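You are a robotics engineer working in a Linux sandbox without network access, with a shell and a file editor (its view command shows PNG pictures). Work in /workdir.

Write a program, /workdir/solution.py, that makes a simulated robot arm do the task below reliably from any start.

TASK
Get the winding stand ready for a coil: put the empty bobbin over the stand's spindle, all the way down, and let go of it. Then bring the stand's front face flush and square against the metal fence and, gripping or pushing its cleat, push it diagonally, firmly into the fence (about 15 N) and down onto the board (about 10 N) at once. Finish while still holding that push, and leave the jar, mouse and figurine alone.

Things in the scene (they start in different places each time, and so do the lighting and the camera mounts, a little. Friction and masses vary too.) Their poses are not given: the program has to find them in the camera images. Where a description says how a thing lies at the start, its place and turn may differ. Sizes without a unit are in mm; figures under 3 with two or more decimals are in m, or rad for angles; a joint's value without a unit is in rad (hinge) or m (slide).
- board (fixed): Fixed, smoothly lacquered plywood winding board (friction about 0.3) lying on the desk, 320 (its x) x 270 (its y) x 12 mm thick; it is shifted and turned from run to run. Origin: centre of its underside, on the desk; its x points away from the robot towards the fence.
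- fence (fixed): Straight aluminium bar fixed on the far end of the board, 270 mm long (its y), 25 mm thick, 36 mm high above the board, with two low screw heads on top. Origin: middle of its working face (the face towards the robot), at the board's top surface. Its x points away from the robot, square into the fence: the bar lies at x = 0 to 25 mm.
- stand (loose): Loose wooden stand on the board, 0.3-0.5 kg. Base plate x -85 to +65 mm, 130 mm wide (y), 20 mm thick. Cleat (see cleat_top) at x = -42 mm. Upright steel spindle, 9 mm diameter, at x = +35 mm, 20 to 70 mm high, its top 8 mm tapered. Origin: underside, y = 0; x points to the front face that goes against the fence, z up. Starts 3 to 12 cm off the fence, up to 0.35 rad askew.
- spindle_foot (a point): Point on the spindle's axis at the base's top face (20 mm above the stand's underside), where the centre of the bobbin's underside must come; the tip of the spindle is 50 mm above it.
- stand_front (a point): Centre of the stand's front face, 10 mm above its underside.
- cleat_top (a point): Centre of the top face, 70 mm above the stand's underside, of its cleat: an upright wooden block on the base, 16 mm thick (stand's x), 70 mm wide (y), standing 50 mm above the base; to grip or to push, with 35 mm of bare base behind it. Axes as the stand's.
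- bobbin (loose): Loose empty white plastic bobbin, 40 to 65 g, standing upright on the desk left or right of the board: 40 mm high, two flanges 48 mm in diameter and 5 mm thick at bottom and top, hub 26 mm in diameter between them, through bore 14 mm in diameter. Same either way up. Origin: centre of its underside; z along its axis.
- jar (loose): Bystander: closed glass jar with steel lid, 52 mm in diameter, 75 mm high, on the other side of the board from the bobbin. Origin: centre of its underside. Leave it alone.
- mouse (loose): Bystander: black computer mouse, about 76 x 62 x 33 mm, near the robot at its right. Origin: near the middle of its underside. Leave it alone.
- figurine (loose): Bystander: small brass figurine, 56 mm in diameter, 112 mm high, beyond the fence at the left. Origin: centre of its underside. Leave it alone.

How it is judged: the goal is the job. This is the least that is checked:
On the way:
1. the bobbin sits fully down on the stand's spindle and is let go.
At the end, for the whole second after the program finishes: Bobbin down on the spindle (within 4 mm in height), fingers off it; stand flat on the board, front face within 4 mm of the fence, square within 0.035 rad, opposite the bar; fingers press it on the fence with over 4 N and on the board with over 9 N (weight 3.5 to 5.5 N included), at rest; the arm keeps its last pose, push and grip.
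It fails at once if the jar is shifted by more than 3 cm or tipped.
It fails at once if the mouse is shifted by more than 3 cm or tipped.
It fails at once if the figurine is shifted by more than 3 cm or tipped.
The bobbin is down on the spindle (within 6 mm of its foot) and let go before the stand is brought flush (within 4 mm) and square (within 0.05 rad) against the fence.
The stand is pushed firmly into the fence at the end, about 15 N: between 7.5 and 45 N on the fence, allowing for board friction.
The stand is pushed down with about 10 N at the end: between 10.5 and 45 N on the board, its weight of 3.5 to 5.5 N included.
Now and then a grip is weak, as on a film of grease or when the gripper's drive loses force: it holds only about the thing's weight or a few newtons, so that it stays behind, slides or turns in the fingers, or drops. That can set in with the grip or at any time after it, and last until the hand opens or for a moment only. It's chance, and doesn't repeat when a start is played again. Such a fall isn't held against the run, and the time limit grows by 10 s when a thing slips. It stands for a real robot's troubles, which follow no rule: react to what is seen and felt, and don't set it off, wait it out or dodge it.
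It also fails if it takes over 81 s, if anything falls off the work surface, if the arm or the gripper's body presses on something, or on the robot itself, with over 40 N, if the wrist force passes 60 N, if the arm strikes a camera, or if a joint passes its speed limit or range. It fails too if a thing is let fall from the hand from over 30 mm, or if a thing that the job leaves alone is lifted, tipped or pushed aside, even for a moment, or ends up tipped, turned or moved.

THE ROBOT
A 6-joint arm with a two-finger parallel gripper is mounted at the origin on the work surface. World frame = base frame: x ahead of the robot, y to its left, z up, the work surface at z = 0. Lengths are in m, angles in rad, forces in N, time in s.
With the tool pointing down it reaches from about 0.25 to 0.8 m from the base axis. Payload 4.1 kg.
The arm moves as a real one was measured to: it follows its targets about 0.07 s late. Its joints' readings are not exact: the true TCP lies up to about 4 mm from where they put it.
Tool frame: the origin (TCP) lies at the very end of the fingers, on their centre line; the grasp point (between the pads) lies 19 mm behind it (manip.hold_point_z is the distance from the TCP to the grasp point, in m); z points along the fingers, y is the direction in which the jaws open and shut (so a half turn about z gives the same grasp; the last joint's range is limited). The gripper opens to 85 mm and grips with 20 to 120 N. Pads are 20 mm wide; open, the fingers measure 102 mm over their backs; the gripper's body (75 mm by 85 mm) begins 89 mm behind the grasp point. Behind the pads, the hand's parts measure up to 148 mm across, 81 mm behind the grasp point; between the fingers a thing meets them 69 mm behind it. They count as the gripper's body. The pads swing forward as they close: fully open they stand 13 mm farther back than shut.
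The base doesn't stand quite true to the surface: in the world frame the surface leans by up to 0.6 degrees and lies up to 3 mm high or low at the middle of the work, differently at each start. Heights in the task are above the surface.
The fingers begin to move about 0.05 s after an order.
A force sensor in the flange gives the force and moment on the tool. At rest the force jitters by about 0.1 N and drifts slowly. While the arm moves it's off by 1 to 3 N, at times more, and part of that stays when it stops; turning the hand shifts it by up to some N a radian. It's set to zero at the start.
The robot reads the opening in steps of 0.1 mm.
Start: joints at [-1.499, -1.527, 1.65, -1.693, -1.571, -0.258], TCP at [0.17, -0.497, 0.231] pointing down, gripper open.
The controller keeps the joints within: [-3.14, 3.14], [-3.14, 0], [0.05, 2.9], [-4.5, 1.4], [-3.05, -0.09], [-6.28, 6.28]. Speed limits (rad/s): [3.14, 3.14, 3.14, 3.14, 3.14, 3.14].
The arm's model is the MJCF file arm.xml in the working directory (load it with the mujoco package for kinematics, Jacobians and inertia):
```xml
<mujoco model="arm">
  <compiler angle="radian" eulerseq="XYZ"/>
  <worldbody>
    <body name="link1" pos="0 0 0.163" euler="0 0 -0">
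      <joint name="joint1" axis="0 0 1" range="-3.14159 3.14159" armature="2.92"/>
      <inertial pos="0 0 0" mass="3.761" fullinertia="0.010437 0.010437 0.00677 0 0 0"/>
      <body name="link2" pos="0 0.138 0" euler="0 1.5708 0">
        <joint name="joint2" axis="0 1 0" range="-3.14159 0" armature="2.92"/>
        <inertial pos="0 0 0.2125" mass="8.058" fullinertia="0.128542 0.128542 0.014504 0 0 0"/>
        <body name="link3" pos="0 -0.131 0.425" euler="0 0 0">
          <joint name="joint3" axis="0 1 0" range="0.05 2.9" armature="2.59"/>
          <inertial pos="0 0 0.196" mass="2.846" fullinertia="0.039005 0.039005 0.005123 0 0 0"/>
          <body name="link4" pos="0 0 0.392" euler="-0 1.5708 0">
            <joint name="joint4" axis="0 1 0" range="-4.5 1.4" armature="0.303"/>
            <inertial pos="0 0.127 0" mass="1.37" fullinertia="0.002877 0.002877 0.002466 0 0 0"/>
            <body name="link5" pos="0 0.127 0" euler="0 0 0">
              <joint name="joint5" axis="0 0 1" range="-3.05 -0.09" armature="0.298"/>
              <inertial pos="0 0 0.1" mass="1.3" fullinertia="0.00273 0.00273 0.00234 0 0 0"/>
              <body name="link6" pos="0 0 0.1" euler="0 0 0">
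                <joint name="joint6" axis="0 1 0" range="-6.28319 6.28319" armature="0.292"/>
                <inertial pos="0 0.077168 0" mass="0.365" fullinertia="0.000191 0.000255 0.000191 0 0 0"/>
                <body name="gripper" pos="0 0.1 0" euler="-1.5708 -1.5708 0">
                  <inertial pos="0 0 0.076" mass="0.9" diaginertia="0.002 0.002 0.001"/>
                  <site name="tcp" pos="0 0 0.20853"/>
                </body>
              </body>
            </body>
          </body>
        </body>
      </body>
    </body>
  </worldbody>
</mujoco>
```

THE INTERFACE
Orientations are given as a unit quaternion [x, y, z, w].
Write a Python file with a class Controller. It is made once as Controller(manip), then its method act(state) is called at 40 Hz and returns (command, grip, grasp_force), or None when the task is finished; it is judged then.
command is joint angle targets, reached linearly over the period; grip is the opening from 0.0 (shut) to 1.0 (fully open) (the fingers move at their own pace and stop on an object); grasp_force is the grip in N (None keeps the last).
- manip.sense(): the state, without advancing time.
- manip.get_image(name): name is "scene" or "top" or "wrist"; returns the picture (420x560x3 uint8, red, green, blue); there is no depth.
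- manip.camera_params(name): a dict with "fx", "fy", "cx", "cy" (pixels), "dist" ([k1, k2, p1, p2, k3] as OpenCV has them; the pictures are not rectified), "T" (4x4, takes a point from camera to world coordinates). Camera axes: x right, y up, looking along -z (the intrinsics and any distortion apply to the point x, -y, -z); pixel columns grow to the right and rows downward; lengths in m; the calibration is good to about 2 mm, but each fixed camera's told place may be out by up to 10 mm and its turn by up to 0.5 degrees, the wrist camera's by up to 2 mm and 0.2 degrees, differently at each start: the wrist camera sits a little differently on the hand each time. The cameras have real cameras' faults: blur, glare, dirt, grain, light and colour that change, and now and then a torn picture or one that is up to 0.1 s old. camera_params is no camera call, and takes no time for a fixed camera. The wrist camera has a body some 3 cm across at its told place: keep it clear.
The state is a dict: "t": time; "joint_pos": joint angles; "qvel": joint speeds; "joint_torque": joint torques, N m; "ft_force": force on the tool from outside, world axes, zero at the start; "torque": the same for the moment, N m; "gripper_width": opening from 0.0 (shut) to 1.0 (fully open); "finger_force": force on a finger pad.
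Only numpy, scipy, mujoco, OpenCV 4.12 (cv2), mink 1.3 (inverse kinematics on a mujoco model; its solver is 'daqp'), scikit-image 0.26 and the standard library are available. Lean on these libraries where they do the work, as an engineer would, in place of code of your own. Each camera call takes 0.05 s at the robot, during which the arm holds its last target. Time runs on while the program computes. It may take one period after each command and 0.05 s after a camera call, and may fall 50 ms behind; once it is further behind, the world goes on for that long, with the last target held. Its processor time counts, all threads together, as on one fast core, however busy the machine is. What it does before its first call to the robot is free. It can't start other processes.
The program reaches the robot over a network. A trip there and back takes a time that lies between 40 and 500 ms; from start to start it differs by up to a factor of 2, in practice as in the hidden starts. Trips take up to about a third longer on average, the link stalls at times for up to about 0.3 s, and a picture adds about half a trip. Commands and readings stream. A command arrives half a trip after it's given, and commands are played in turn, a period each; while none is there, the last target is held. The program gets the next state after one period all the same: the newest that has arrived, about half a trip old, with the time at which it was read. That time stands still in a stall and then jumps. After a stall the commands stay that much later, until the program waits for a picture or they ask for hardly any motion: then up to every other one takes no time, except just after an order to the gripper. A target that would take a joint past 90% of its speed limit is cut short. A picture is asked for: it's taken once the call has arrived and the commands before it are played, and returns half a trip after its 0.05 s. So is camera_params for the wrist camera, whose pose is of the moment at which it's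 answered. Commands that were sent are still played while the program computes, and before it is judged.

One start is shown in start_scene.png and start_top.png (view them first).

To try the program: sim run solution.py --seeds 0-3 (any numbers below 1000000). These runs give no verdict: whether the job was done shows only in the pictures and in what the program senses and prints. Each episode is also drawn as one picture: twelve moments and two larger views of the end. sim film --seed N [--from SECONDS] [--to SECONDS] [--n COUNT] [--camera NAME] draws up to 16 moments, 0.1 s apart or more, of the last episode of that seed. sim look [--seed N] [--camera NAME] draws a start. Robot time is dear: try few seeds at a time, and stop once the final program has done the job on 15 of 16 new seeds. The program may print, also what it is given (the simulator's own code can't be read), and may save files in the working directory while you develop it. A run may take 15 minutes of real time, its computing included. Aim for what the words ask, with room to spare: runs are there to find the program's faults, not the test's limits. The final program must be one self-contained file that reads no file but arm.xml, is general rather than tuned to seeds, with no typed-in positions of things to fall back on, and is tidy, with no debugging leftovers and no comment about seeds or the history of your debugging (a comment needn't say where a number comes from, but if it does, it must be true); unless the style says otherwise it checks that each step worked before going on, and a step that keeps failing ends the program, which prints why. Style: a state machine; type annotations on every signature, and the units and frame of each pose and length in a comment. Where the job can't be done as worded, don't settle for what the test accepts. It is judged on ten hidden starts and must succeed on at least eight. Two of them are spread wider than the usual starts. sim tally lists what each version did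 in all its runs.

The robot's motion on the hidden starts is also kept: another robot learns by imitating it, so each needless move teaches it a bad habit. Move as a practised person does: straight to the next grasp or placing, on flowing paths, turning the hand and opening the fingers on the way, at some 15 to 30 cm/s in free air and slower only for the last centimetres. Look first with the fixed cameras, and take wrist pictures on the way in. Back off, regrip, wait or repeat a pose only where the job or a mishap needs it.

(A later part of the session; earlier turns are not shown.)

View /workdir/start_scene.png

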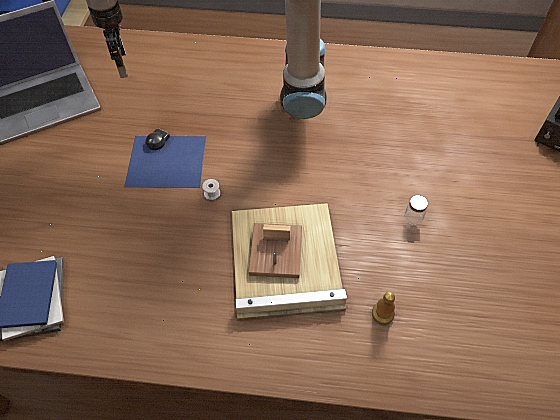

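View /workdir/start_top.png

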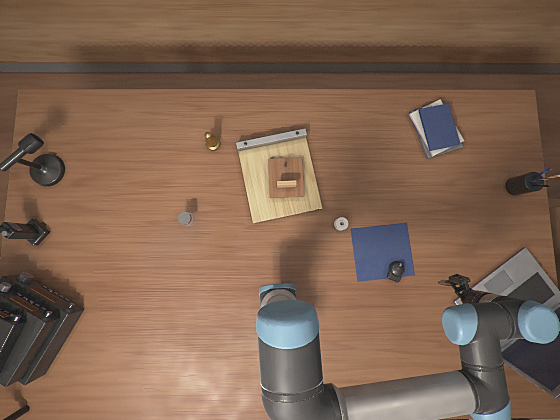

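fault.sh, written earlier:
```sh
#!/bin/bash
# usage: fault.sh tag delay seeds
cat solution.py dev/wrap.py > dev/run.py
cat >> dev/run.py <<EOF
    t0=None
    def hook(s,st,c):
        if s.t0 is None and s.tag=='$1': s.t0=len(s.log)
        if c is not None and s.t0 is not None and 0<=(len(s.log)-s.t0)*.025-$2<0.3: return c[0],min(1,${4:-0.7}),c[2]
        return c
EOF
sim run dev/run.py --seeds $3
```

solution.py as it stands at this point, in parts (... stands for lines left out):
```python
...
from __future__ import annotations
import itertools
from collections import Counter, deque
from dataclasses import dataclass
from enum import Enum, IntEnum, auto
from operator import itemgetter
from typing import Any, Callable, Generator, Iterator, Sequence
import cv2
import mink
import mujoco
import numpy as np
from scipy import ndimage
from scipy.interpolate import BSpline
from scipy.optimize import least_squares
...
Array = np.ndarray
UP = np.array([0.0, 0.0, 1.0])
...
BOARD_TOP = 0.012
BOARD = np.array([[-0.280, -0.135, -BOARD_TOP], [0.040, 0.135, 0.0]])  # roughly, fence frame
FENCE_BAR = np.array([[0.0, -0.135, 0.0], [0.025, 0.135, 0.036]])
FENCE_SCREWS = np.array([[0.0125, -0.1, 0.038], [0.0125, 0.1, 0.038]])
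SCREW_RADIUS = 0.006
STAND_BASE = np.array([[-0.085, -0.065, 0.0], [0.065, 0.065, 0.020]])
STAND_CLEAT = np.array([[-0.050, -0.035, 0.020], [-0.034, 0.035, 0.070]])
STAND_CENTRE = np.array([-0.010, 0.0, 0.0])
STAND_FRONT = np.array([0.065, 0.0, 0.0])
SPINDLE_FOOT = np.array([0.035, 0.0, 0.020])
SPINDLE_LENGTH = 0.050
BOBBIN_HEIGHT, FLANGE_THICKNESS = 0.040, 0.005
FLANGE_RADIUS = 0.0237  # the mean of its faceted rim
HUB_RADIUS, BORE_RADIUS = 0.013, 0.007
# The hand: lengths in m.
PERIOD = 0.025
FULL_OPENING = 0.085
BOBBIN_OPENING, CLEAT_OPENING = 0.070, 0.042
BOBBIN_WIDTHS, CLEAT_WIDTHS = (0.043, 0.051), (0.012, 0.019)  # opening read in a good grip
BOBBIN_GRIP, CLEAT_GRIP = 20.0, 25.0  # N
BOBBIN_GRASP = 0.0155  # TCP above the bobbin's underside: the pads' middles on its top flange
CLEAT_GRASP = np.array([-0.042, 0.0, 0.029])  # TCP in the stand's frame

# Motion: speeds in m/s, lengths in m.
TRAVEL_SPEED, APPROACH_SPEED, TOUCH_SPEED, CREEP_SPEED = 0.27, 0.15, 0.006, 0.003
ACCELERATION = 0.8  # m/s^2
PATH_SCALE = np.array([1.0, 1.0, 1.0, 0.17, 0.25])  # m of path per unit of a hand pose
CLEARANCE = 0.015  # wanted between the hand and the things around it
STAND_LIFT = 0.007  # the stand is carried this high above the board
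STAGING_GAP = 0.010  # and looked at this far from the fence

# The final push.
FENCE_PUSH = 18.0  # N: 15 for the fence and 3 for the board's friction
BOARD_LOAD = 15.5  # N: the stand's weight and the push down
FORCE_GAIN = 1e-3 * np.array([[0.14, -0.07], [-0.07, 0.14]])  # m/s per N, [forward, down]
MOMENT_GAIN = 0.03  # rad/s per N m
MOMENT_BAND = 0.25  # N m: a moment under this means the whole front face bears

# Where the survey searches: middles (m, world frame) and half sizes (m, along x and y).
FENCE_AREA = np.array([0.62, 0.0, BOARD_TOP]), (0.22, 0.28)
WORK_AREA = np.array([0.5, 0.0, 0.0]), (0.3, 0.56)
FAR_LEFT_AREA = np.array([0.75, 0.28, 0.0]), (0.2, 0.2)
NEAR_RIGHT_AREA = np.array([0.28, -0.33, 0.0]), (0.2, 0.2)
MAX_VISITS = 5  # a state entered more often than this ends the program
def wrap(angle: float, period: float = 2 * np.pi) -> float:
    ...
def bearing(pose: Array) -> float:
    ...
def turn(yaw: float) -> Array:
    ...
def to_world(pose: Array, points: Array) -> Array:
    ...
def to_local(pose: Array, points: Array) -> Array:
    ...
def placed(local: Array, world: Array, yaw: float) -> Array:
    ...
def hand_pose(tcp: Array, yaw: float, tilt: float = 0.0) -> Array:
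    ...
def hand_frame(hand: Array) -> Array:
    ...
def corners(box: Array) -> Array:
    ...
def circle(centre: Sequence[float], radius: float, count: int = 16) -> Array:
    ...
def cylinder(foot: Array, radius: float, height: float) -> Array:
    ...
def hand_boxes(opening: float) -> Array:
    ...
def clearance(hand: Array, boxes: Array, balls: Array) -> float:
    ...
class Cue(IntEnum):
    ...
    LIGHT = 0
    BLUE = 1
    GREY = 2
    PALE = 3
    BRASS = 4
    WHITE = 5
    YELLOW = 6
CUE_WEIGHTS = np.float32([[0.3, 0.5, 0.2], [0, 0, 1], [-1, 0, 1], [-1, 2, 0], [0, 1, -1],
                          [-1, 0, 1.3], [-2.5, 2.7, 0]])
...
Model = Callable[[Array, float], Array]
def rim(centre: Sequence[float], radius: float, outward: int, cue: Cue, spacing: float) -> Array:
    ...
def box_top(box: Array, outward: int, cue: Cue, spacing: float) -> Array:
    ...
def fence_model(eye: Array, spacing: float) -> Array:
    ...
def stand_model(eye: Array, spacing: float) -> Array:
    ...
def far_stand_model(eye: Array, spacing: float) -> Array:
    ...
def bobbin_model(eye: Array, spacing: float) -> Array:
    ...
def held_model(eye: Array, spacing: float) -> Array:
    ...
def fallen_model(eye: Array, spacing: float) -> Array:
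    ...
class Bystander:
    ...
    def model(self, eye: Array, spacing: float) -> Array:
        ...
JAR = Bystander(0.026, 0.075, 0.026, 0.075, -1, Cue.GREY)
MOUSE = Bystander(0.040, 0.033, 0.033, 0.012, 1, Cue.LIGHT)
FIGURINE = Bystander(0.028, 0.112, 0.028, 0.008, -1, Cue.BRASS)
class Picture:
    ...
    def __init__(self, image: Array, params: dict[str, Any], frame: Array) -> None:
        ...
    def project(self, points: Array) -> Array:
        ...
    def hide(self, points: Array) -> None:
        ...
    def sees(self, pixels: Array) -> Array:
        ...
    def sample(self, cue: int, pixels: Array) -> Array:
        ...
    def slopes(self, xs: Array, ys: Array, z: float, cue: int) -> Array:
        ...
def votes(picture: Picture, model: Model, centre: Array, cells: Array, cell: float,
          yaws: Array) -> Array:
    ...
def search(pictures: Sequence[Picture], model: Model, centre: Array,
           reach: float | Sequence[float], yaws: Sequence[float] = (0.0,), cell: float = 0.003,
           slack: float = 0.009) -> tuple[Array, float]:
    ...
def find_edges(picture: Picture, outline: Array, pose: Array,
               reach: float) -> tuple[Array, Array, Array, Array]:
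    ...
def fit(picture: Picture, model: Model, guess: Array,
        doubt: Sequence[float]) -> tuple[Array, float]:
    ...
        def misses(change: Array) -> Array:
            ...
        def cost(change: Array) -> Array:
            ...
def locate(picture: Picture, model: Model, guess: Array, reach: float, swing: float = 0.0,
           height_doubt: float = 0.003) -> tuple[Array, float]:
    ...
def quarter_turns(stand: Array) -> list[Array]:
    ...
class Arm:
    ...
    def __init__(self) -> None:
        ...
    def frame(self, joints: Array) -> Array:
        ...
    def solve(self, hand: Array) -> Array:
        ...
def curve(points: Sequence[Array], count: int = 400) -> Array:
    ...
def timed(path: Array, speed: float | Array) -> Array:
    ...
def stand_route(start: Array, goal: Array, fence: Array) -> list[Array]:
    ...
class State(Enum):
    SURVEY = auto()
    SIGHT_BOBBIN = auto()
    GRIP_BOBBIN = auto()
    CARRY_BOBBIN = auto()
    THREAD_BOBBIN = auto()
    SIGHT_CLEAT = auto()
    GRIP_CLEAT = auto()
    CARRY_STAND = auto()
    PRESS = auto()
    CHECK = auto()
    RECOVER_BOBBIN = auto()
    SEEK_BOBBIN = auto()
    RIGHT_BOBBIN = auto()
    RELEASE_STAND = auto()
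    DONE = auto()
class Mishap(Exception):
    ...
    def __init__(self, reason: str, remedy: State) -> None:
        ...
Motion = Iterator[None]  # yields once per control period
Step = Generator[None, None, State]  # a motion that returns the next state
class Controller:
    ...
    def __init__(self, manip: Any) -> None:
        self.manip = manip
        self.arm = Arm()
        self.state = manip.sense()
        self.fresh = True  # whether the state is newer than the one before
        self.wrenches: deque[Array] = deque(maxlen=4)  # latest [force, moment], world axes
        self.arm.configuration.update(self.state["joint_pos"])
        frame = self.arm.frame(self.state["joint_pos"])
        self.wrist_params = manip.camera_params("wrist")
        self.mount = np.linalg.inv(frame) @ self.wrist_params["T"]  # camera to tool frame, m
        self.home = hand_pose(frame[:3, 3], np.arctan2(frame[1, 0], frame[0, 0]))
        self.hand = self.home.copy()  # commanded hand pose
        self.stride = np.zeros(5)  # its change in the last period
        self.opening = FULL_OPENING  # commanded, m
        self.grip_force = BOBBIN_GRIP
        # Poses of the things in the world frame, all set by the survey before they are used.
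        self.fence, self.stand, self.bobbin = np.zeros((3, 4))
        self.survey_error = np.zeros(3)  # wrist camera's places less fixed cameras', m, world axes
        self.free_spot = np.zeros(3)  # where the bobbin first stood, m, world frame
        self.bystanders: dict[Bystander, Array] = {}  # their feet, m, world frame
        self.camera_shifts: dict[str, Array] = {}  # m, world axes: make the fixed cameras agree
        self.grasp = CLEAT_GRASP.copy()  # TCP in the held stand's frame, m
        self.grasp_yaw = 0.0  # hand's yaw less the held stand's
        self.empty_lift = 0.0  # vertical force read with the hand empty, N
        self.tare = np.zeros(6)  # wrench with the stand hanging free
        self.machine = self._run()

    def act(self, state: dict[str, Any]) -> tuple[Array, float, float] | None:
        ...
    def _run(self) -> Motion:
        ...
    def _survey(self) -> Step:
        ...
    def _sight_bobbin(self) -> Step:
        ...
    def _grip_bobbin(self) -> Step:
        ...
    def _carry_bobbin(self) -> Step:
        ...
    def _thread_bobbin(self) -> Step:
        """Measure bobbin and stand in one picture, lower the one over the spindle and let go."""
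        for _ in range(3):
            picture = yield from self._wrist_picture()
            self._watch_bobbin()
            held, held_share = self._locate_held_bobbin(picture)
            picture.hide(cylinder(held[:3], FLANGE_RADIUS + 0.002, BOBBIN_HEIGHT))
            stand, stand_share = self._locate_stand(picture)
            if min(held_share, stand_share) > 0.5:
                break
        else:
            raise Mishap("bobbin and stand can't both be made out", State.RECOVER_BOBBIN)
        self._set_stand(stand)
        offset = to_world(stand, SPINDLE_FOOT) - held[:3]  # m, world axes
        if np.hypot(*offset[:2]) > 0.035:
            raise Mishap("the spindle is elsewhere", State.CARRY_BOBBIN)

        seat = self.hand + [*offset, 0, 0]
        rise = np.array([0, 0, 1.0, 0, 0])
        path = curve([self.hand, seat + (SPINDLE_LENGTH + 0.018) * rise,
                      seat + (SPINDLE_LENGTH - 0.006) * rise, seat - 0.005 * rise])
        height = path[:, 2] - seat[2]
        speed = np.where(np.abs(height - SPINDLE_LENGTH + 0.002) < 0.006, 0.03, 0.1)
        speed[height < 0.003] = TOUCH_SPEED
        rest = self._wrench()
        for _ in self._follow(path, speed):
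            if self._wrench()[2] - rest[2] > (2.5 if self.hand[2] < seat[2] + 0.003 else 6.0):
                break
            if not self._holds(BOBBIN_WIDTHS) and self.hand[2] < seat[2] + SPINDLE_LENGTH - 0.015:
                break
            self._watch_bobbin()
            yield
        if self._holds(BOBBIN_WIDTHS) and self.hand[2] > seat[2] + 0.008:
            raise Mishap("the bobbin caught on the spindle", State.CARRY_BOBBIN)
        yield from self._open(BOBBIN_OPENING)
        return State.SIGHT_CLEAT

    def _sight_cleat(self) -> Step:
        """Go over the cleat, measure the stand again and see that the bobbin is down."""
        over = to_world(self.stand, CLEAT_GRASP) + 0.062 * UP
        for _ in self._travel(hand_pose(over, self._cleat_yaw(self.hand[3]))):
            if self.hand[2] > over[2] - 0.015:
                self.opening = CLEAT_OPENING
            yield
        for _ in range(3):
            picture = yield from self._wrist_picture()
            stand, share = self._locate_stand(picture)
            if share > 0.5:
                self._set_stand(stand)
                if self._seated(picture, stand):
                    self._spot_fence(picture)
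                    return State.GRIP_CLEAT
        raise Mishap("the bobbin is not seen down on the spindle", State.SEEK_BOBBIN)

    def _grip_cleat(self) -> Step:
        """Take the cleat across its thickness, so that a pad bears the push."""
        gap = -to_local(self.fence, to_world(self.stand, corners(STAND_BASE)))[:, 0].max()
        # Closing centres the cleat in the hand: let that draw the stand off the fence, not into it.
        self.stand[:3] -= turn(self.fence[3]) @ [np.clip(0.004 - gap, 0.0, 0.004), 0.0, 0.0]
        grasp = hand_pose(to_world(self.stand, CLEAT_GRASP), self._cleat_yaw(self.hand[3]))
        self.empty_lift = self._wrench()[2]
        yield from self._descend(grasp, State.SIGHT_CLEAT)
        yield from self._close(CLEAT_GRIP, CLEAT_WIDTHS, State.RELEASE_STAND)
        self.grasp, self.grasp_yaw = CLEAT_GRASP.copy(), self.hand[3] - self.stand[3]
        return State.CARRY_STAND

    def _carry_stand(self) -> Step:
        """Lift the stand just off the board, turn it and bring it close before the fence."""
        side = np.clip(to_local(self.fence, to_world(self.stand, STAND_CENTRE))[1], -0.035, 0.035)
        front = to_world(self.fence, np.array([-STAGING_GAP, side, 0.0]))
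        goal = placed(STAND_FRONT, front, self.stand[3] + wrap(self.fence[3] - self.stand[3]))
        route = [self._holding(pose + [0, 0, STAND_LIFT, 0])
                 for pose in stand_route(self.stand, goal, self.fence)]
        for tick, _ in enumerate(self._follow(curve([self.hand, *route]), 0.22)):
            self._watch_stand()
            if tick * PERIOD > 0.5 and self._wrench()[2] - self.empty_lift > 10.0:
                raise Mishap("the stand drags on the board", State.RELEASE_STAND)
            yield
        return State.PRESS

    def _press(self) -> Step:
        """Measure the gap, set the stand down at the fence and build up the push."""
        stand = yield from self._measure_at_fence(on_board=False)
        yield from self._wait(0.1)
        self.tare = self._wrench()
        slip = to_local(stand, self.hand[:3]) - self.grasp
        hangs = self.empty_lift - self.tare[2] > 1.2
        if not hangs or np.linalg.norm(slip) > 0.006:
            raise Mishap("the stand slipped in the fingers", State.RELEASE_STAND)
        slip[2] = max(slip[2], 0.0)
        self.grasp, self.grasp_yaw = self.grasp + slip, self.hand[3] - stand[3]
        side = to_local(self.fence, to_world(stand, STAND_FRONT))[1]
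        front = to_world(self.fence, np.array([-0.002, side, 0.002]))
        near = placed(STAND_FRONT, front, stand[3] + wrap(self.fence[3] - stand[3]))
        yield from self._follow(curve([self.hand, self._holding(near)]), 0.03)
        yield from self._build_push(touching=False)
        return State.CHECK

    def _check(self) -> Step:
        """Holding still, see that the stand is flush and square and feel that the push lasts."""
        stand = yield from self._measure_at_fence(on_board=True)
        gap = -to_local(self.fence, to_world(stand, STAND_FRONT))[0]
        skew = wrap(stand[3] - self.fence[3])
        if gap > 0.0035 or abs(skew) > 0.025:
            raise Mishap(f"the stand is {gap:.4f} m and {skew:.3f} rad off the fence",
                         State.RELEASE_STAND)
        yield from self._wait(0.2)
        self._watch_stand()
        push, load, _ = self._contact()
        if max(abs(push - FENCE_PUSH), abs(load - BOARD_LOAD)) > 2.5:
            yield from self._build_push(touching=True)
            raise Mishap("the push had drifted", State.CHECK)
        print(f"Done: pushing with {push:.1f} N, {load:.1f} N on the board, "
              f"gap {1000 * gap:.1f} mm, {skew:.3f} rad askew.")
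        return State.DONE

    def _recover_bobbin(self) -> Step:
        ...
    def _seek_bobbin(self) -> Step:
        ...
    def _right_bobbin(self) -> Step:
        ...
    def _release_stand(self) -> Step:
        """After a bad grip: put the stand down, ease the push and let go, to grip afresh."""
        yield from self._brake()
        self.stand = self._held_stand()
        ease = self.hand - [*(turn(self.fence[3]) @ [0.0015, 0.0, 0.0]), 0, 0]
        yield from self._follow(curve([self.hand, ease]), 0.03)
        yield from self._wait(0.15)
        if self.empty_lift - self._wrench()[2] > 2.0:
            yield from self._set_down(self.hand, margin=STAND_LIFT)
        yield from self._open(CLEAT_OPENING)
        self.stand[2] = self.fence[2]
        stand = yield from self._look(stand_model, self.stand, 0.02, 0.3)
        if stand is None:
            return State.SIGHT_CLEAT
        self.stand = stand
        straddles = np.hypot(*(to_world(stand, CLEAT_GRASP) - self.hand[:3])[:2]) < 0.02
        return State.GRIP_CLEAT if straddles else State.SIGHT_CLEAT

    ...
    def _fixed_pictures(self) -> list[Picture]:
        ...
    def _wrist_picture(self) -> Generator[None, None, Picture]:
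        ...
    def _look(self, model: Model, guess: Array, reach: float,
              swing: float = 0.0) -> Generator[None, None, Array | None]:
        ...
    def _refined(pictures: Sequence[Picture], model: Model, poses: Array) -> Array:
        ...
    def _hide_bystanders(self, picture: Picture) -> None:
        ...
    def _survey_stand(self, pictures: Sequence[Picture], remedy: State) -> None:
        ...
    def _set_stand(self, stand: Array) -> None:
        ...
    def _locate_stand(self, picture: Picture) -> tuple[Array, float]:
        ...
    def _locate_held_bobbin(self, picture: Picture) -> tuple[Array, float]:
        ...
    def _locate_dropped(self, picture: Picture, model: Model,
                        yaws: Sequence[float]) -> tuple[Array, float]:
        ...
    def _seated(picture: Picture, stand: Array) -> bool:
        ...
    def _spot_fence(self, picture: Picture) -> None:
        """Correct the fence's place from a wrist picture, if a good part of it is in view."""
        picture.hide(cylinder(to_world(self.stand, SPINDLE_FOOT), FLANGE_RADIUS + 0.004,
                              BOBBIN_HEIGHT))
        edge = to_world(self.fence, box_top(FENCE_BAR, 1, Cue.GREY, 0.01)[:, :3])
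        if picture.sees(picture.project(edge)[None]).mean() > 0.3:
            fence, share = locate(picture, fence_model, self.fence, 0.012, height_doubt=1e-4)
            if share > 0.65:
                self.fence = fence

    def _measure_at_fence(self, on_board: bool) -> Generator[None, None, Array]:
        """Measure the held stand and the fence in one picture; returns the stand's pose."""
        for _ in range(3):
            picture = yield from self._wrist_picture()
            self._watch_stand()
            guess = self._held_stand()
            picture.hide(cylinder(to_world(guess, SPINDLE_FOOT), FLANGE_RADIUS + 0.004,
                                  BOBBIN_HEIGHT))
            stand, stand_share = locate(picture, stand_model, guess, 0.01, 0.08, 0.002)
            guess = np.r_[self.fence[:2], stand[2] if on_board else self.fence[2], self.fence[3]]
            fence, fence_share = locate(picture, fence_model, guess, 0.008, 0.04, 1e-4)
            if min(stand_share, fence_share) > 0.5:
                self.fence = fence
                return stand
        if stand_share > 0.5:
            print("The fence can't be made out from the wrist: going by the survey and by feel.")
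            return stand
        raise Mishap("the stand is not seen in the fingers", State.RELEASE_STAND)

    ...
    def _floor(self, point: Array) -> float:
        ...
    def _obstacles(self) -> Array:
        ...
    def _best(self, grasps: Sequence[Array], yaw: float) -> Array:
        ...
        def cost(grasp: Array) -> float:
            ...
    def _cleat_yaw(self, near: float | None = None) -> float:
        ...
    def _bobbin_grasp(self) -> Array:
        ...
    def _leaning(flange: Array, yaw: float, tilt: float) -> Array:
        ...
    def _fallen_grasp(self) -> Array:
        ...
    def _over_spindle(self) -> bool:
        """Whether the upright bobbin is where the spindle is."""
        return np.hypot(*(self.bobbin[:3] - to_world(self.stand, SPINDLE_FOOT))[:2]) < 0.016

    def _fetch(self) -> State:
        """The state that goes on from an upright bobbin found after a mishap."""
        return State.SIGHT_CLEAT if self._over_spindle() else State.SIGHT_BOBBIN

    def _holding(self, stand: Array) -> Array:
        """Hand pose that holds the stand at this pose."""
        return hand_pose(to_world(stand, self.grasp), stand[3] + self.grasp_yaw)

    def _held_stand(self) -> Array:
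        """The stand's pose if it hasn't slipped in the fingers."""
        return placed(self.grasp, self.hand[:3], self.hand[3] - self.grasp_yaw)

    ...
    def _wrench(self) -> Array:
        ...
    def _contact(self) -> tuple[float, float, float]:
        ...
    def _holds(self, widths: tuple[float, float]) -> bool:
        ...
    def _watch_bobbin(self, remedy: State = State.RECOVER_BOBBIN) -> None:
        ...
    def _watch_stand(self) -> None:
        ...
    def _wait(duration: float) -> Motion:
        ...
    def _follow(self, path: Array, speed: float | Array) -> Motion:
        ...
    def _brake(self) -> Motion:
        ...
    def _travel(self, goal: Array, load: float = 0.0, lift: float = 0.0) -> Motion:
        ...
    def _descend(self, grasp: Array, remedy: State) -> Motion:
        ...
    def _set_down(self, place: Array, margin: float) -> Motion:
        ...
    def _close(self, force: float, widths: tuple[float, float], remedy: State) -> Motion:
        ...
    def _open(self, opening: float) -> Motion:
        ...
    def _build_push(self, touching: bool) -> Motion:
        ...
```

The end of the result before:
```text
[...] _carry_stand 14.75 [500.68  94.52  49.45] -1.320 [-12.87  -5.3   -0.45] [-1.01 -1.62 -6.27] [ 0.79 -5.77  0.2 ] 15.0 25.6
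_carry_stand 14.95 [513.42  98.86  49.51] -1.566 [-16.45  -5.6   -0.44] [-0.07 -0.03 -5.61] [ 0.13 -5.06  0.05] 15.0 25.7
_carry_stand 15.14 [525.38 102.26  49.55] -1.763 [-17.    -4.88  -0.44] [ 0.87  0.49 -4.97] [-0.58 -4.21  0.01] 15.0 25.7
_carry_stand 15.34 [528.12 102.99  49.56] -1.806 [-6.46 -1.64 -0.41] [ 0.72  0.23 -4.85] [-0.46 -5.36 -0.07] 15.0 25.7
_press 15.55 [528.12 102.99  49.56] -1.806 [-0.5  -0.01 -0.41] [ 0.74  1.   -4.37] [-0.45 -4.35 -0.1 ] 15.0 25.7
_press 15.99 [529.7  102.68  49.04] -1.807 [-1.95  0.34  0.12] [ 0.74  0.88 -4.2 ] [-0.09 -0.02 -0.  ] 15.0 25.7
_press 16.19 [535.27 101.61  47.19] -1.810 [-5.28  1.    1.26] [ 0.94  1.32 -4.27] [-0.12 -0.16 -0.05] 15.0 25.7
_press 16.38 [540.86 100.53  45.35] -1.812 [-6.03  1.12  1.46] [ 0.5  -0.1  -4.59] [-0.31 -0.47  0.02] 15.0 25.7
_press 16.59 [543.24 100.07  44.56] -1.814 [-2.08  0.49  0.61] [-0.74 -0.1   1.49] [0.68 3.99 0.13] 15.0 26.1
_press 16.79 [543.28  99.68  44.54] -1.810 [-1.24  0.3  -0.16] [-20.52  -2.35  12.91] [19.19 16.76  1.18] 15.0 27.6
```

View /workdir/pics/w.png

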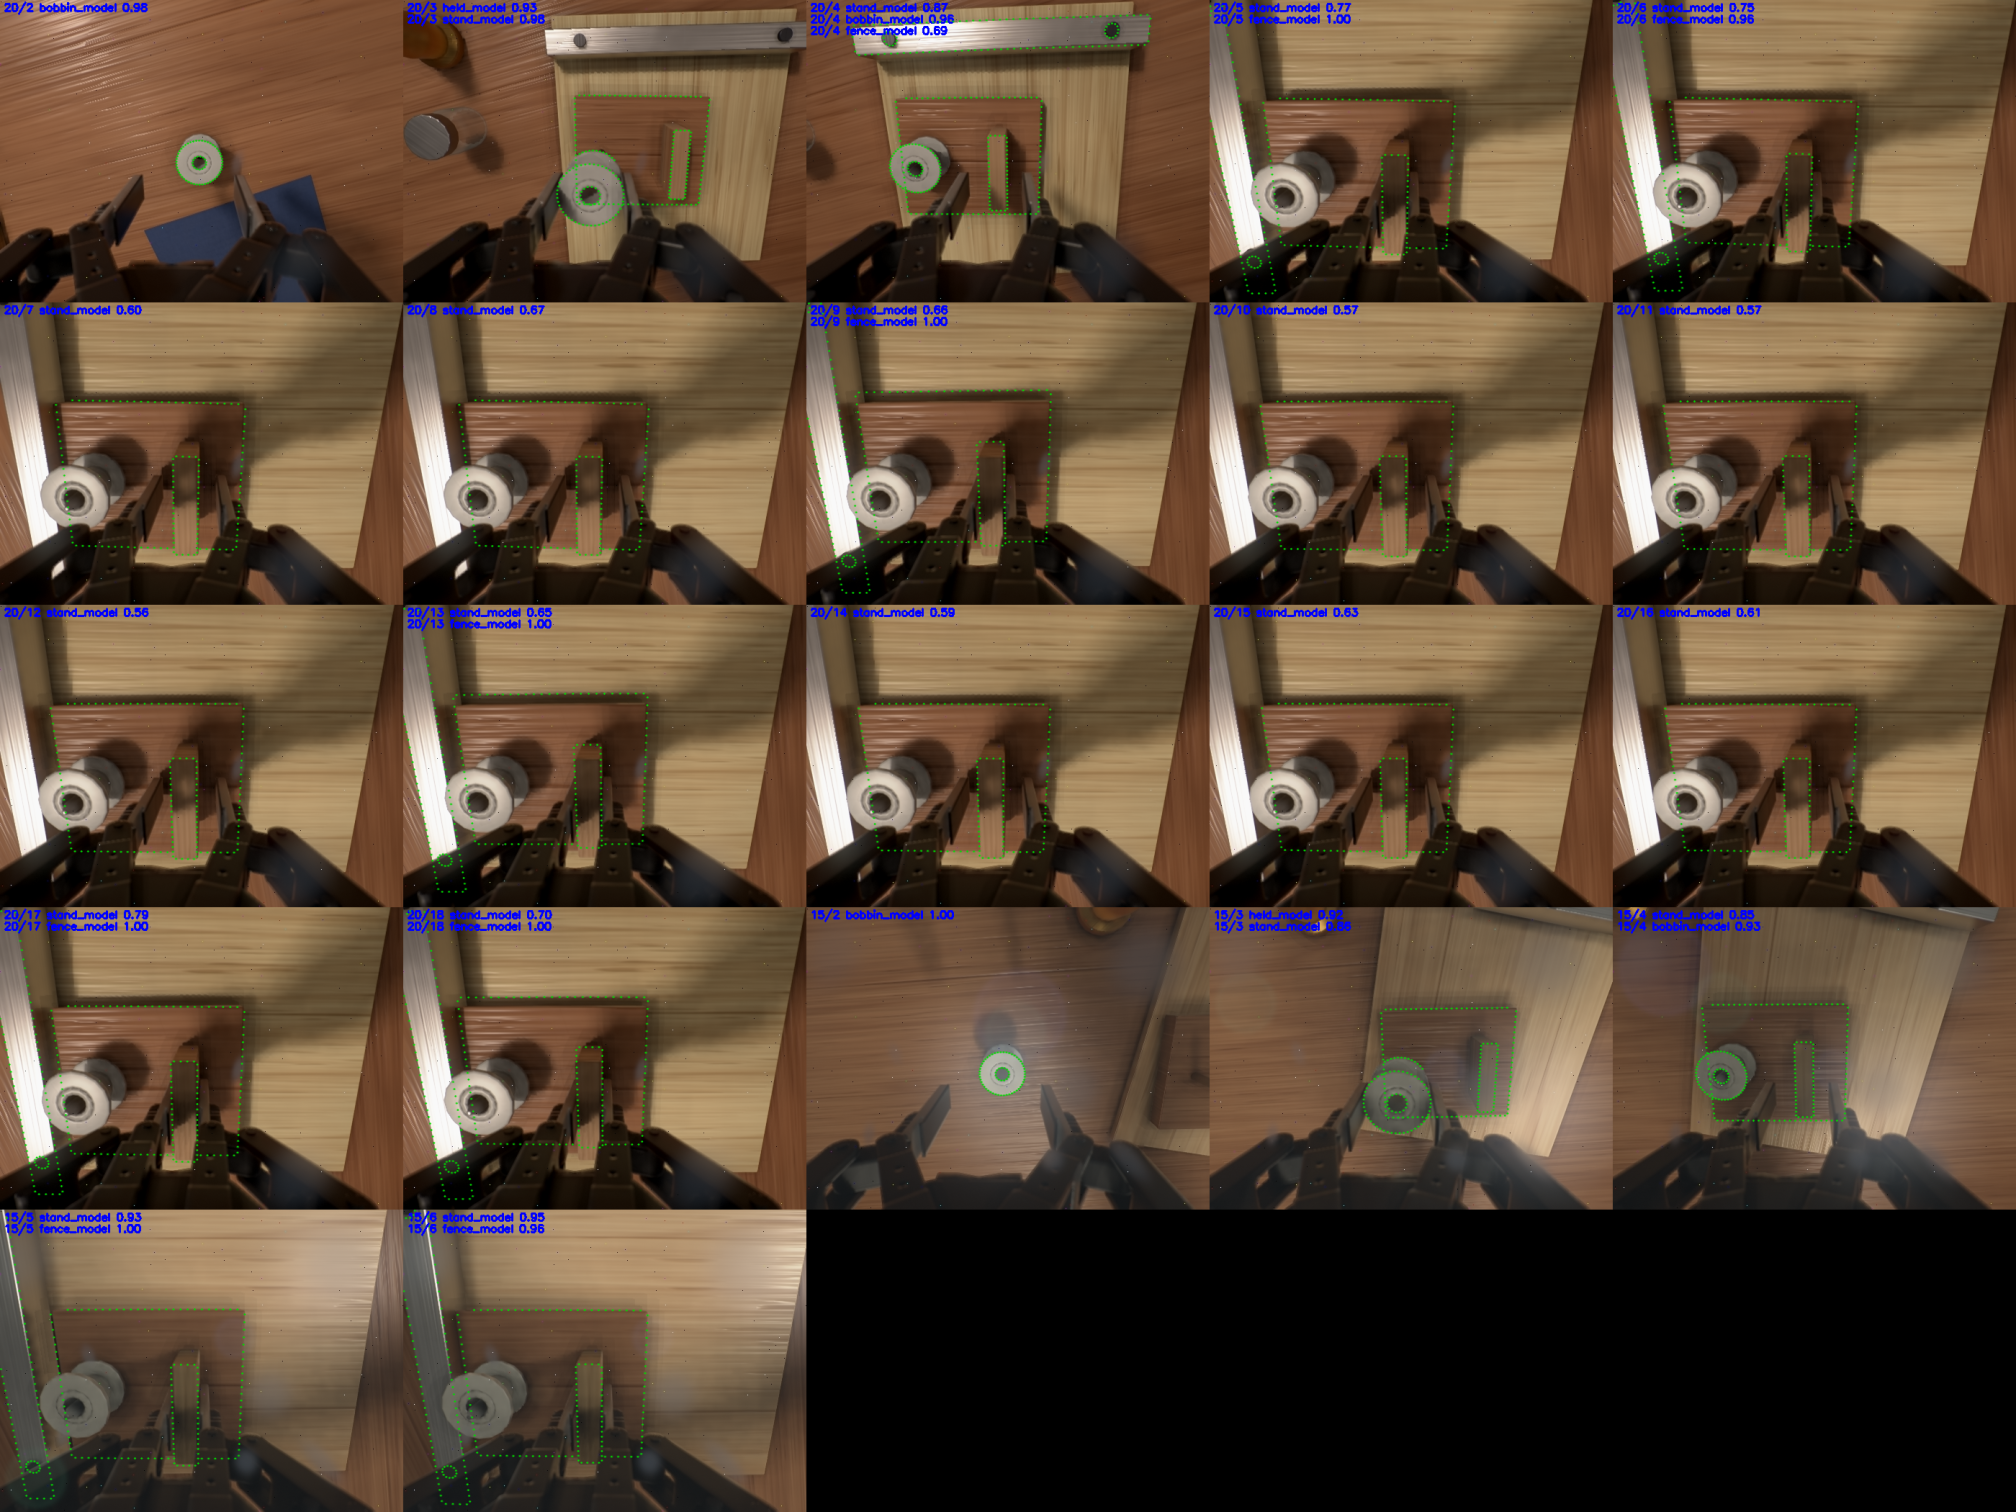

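```bash
cd /workdir; python - <<'E'
s=open('solution.py').read()
def R(a,b):
    global s
    assert s.count(a)==1,(a,s.count(a)); s=s.replace(a,b)
def between(a,b,new):
    global s
    i=s.index(a); j=s.index(b,i); s=s[:i]+new+s[j:]
R("MOMENT_GAIN = 0.03","MOMENT_GAIN = 0.04")
R("        self.grasp = CLEAT_GRASP.copy()  # TCP in the held stand's frame, m\n","")
R("        self.grasp, self.grasp_yaw = CLEAT_GRASP.copy(), self.hand[3] - self.stand[3]\n","        self.grasp_yaw = self.hand[3] - self.stand[3]\n")
R('''        self._set_stand(stand)
        offset =''','''        # The jaws centre the bobbin, so any offset seen along them is the camera's own.
        jaws = hand_frame(self.hand)[:3, 1]
        off_centre = np.clip((held[:3] - self.hand[:3]) @ jaws, -0.003, 0.003)  # m
        self.mount[1, 3] -= off_centre
        held[:3] -= off_centre * jaws
        stand[:3] -= off_centre * jaws
        self._set_stand(stand)
        offset =''')
R("front = to_world(self.fence, np.array([-STAGING_GAP, side, 0.0]))\n        goal = placed(STAND_FRONT, front, self.stand[3] + wrap(self.fence[3] - self.stand[3]))\n","goal = self._before_fence(STAGING_GAP, side)\n")
between("        stand = yield from self._measure_at_fence(on_board=False)","        yield from self._build_push(touching=False)",'''        yield from self._sight_fence()
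        yield from self._wait(0.1)
        self.tare = self._wrench()
        if self.empty_lift - self.tare[2] < 1.2:
            raise Mishap("the stand's weight is not felt", State.RELEASE_STAND)
        side = to_local(self.fence, to_world(self._held_stand(), STAND_FRONT))[1]
        near = self._before_fence(0.0025, side) + [0, 0, 0.002, 0]
        for _ in self._follow(curve([self.hand, self._holding(near)]), 0.018):
            if max(self._contact()[:2]) > 4.0:
                break
            yield
''')
R('''        stand = yield from self._measure_at_fence(on_board=True)
''','''        yield from self._sight_fence()
        stand = self._held_stand()
''')
between("        self.stand[2] = self.fence[2]\n","    # ------",'''        return State.SIGHT_CLEAT

''')
R("        self.stand = self._held_stand()\n        ease","        self.stand[[0, 1, 3]] = self._held_stand()[[0, 1, 3]]\n        ease")
between("    def _measure_at_fence(","    # ------",'''    def _sight_fence(self) -> Motion:
        """With the stand in hand, measure the fence and see that the bobbin has come along."""
        for _ in range(3):
            picture = yield from self._wrist_picture()
            self._watch_stand()
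            foot = to_world(self._held_stand(), SPINDLE_FOOT)
            bobbin, share = locate(picture, bobbin_model, np.r_[foot, 0.0], 0.012)
            in_place = share > 0.5 and np.linalg.norm(bobbin[:3] - foot) < 0.009
            picture.hide(cylinder(foot, FLANGE_RADIUS + 0.005, BOBBIN_HEIGHT))
            fence, share = locate(picture, fence_model, self.fence, 0.008, 0.04, 1e-4)
            if in_place and share > 0.5:
                self.fence = fence
                return
        if not in_place:
            raise Mishap("the stand is not where the hand holds it", State.RELEASE_STAND)
        print("The fence can't be made out now: going by its last sighting and by feel.")

''')
R('''    def _holding(''','''    def _before_fence(self, gap: float, side: float) -> Array:
        """The stand's pose square to the fence, `gap` before it and `side` along it (m)."""
        front = np.r_[to_world(self.fence, np.array([-gap, side, 0.0]))[:2], self.stand[2]]
        return placed(STAND_FRONT, front, self.stand[3] + wrap(self.fence[3] - self.stand[3]))

    def _holding(''')
s=s.replace("self.grasp,","CLEAT_GRASP,").replace("self.grasp)","CLEAT_GRASP)").replace("self.grasp\n","CLEAT_GRASP\n")
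R("The stand's pose if it hasn't slipped in the fingers.","The stand's pose in the hand, whose pads centre and square its cleat.")
R('''        """Correct the fence's place from''','''        """Correct the fence's pose from''')
R("locate(picture, fence_model, self.fence, 0.012, height_doubt=1e-4)","locate(picture, fence_model, self.fence, 0.012, 0.02, 1e-4)")
open('solution.py','w').write(s)
E
grep -n "self.grasp\b" solution.py; awk 'length>100{print FILENAME": "FNR}' solution.py; sed -n '/def _release_stand/,/def _wrist_picture/p' solution.py
cat solution.py dev/wrap.py > dev/run.py; for s in 21 18 31 37; do sim run dev/run.py --seeds $s | grep -v drawn; done; dev/fault.sh _check 0.0 13 0.3
```

```text
    def _release_stand(self) -> Step:
        """After a bad grip: put the stand down, ease the push and let go, to grip afresh."""
        yield from self._brake()
        self.stand[[0, 1, 3]] = self._held_stand()[[0, 1, 3]]
        ease = self.hand - [*(turn(self.fence[3]) @ [0.0015, 0.0, 0.0]), 0, 0]
        yield from self._follow(curve([self.hand, ease]), 0.03)
        yield from self._wait(0.15)
        if self.empty_lift - self._wrench()[2] > 2.0:
            yield from self._set_down(self.hand, margin=STAND_LIFT)
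        yield from self._open(CLEAT_OPENING)
        return State.SIGHT_CLEAT

    # -------------------------------------------------------------------------- looking

    def _fixed_pictures(self) -> list[Picture]:
        """Pictures from the top and the scene camera."""
        pictures = []
        for name in ("top", "scene"):
            params = self.manip.camera_params(name)
            pictures.append(Picture(self.manip.get_image(name), params, params["T"]))
            pictures[-1].eye += self.camera_shifts.get(name, 0.0)
        return pictures

    def _wrist_picture(self) -> Generator[None, None, Picture]:
seed 21: ran (21.18 s, 0.58 s of it while the program computed)
  peaks (forces smoothed over 0.04 s; joint_speed as a share of its limit): {'wrist_N': 20.55, 'joint_speed': 0.43}
  printed:
    Done: pushing with 17.2 N, 15.7 N on the board, gap -1.3 mm, -0.010 rad askew.
    _survey@0.0 _sight_bobbin@0.1 _grip_bobbin@3.0 _carry_bobbin@4.4 _thread_bobbin@6.9 _sight_cleat@9.8 _grip_cleat@10.9 _carry_stand@12.3 _press@13.9 _check@19.2
    /workdir/data/r_021.pkl
1 run
seed 18: ran (20.97 s, 0.53 s of it while the program computed)
  peaks (forces smoothed over 0.04 s; joint_speed as a share of its limit): {'wrist_N': 20.77, 'joint_speed': 0.42}
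  printed:
    Done: pushing with 17.2 N, 15.1 N on the board, gap 1.6 mm, 0.016 rad askew.
    _survey@0.1 _sight_bobbin@0.1 _grip_bobbin@5.1 _carry_bobbin@6.7 _thread_bobbin@8.2 _sight_cleat@11.1 _grip_cleat@12.1 _carry_stand@13.5 _press@15.3 _check@19.0
    /workdir/data/r_022.pkl
1 run
seed 31: ran (19.02 s, 0.51 s of it while the program computed)
  peaks (forces smoothed over 0.04 s; joint_speed as a share of its limit): {'wrist_N': 35.82, 'joint_speed': 0.29}
  printed:
    Done: pushing with 17.3 N, 15.2 N on the board, gap 1.9 mm, 0.007 rad askew.
    _survey@0.0 _sight_bobbin@0.1 _grip_bobbin@4.8 _carry_bobbin@6.2 _thread_bobbin@8.3 _sight_cleat@11.2 _grip_cleat@12.3 _carry_stand@13.8 _press@14.5 _check@17.1
    /workdir/data/r_023.pkl
1 run
seed 37: ran (18.38 s, 0.55 s of it while the program computed)
  peaks (forces smoothed over 0.04 s; joint_speed as a share of its limit): {'wrist_N': 20.71, 'joint_speed': 0.43}
  printed:
    Done: pushing with 17.1 N, 15.4 N on the board, gap -0.9 mm, 0.000 rad askew.
    _survey@0.0 _sight_bobbin@0.1 _grip_bobbin@3.0 _carry_bobbin@4.3 _thread_bobbin@5.9 _sight_cleat@8.5 _grip_cleat@9.6 _carry_stand@10.9 _press@12.4 _check@16.5
    /workdir/data/r_024.pkl
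1 run
seed 13: ran (28.42 s, 0.6 s of it while the program computed)
  peaks (forces smoothed over 0.04 s; joint_speed as a share of its limit): {'wrist_N': 22.46, 'joint_speed': 0.34}
  printed:
    17.9 s, CHECK: the grip on the cleat gave way.
    Done: pushing with 17.4 N, 15.7 N on the board, gap -0.0 mm, 0.002 rad askew.
    _survey@0.0 _sight_bobbin@0.1 _grip_bobbin@3.6 _carry_bobbin@4.9 _thread_bobbin@7.3 _sight_cleat@9.7 _grip_cleat@10.8 _carry_stand@12.2 _press@12.8 _check@17.8 _release_stand@17.9 _sight_cleat@18.9 _grip_cleat@19.7 _carry_stand@21.0 _press@21.4 _check@26.4
    /workdir/data/r_025.pkl
seed 13 drawn, picture: /workdir/pics/film_36_13.png
1 run
```

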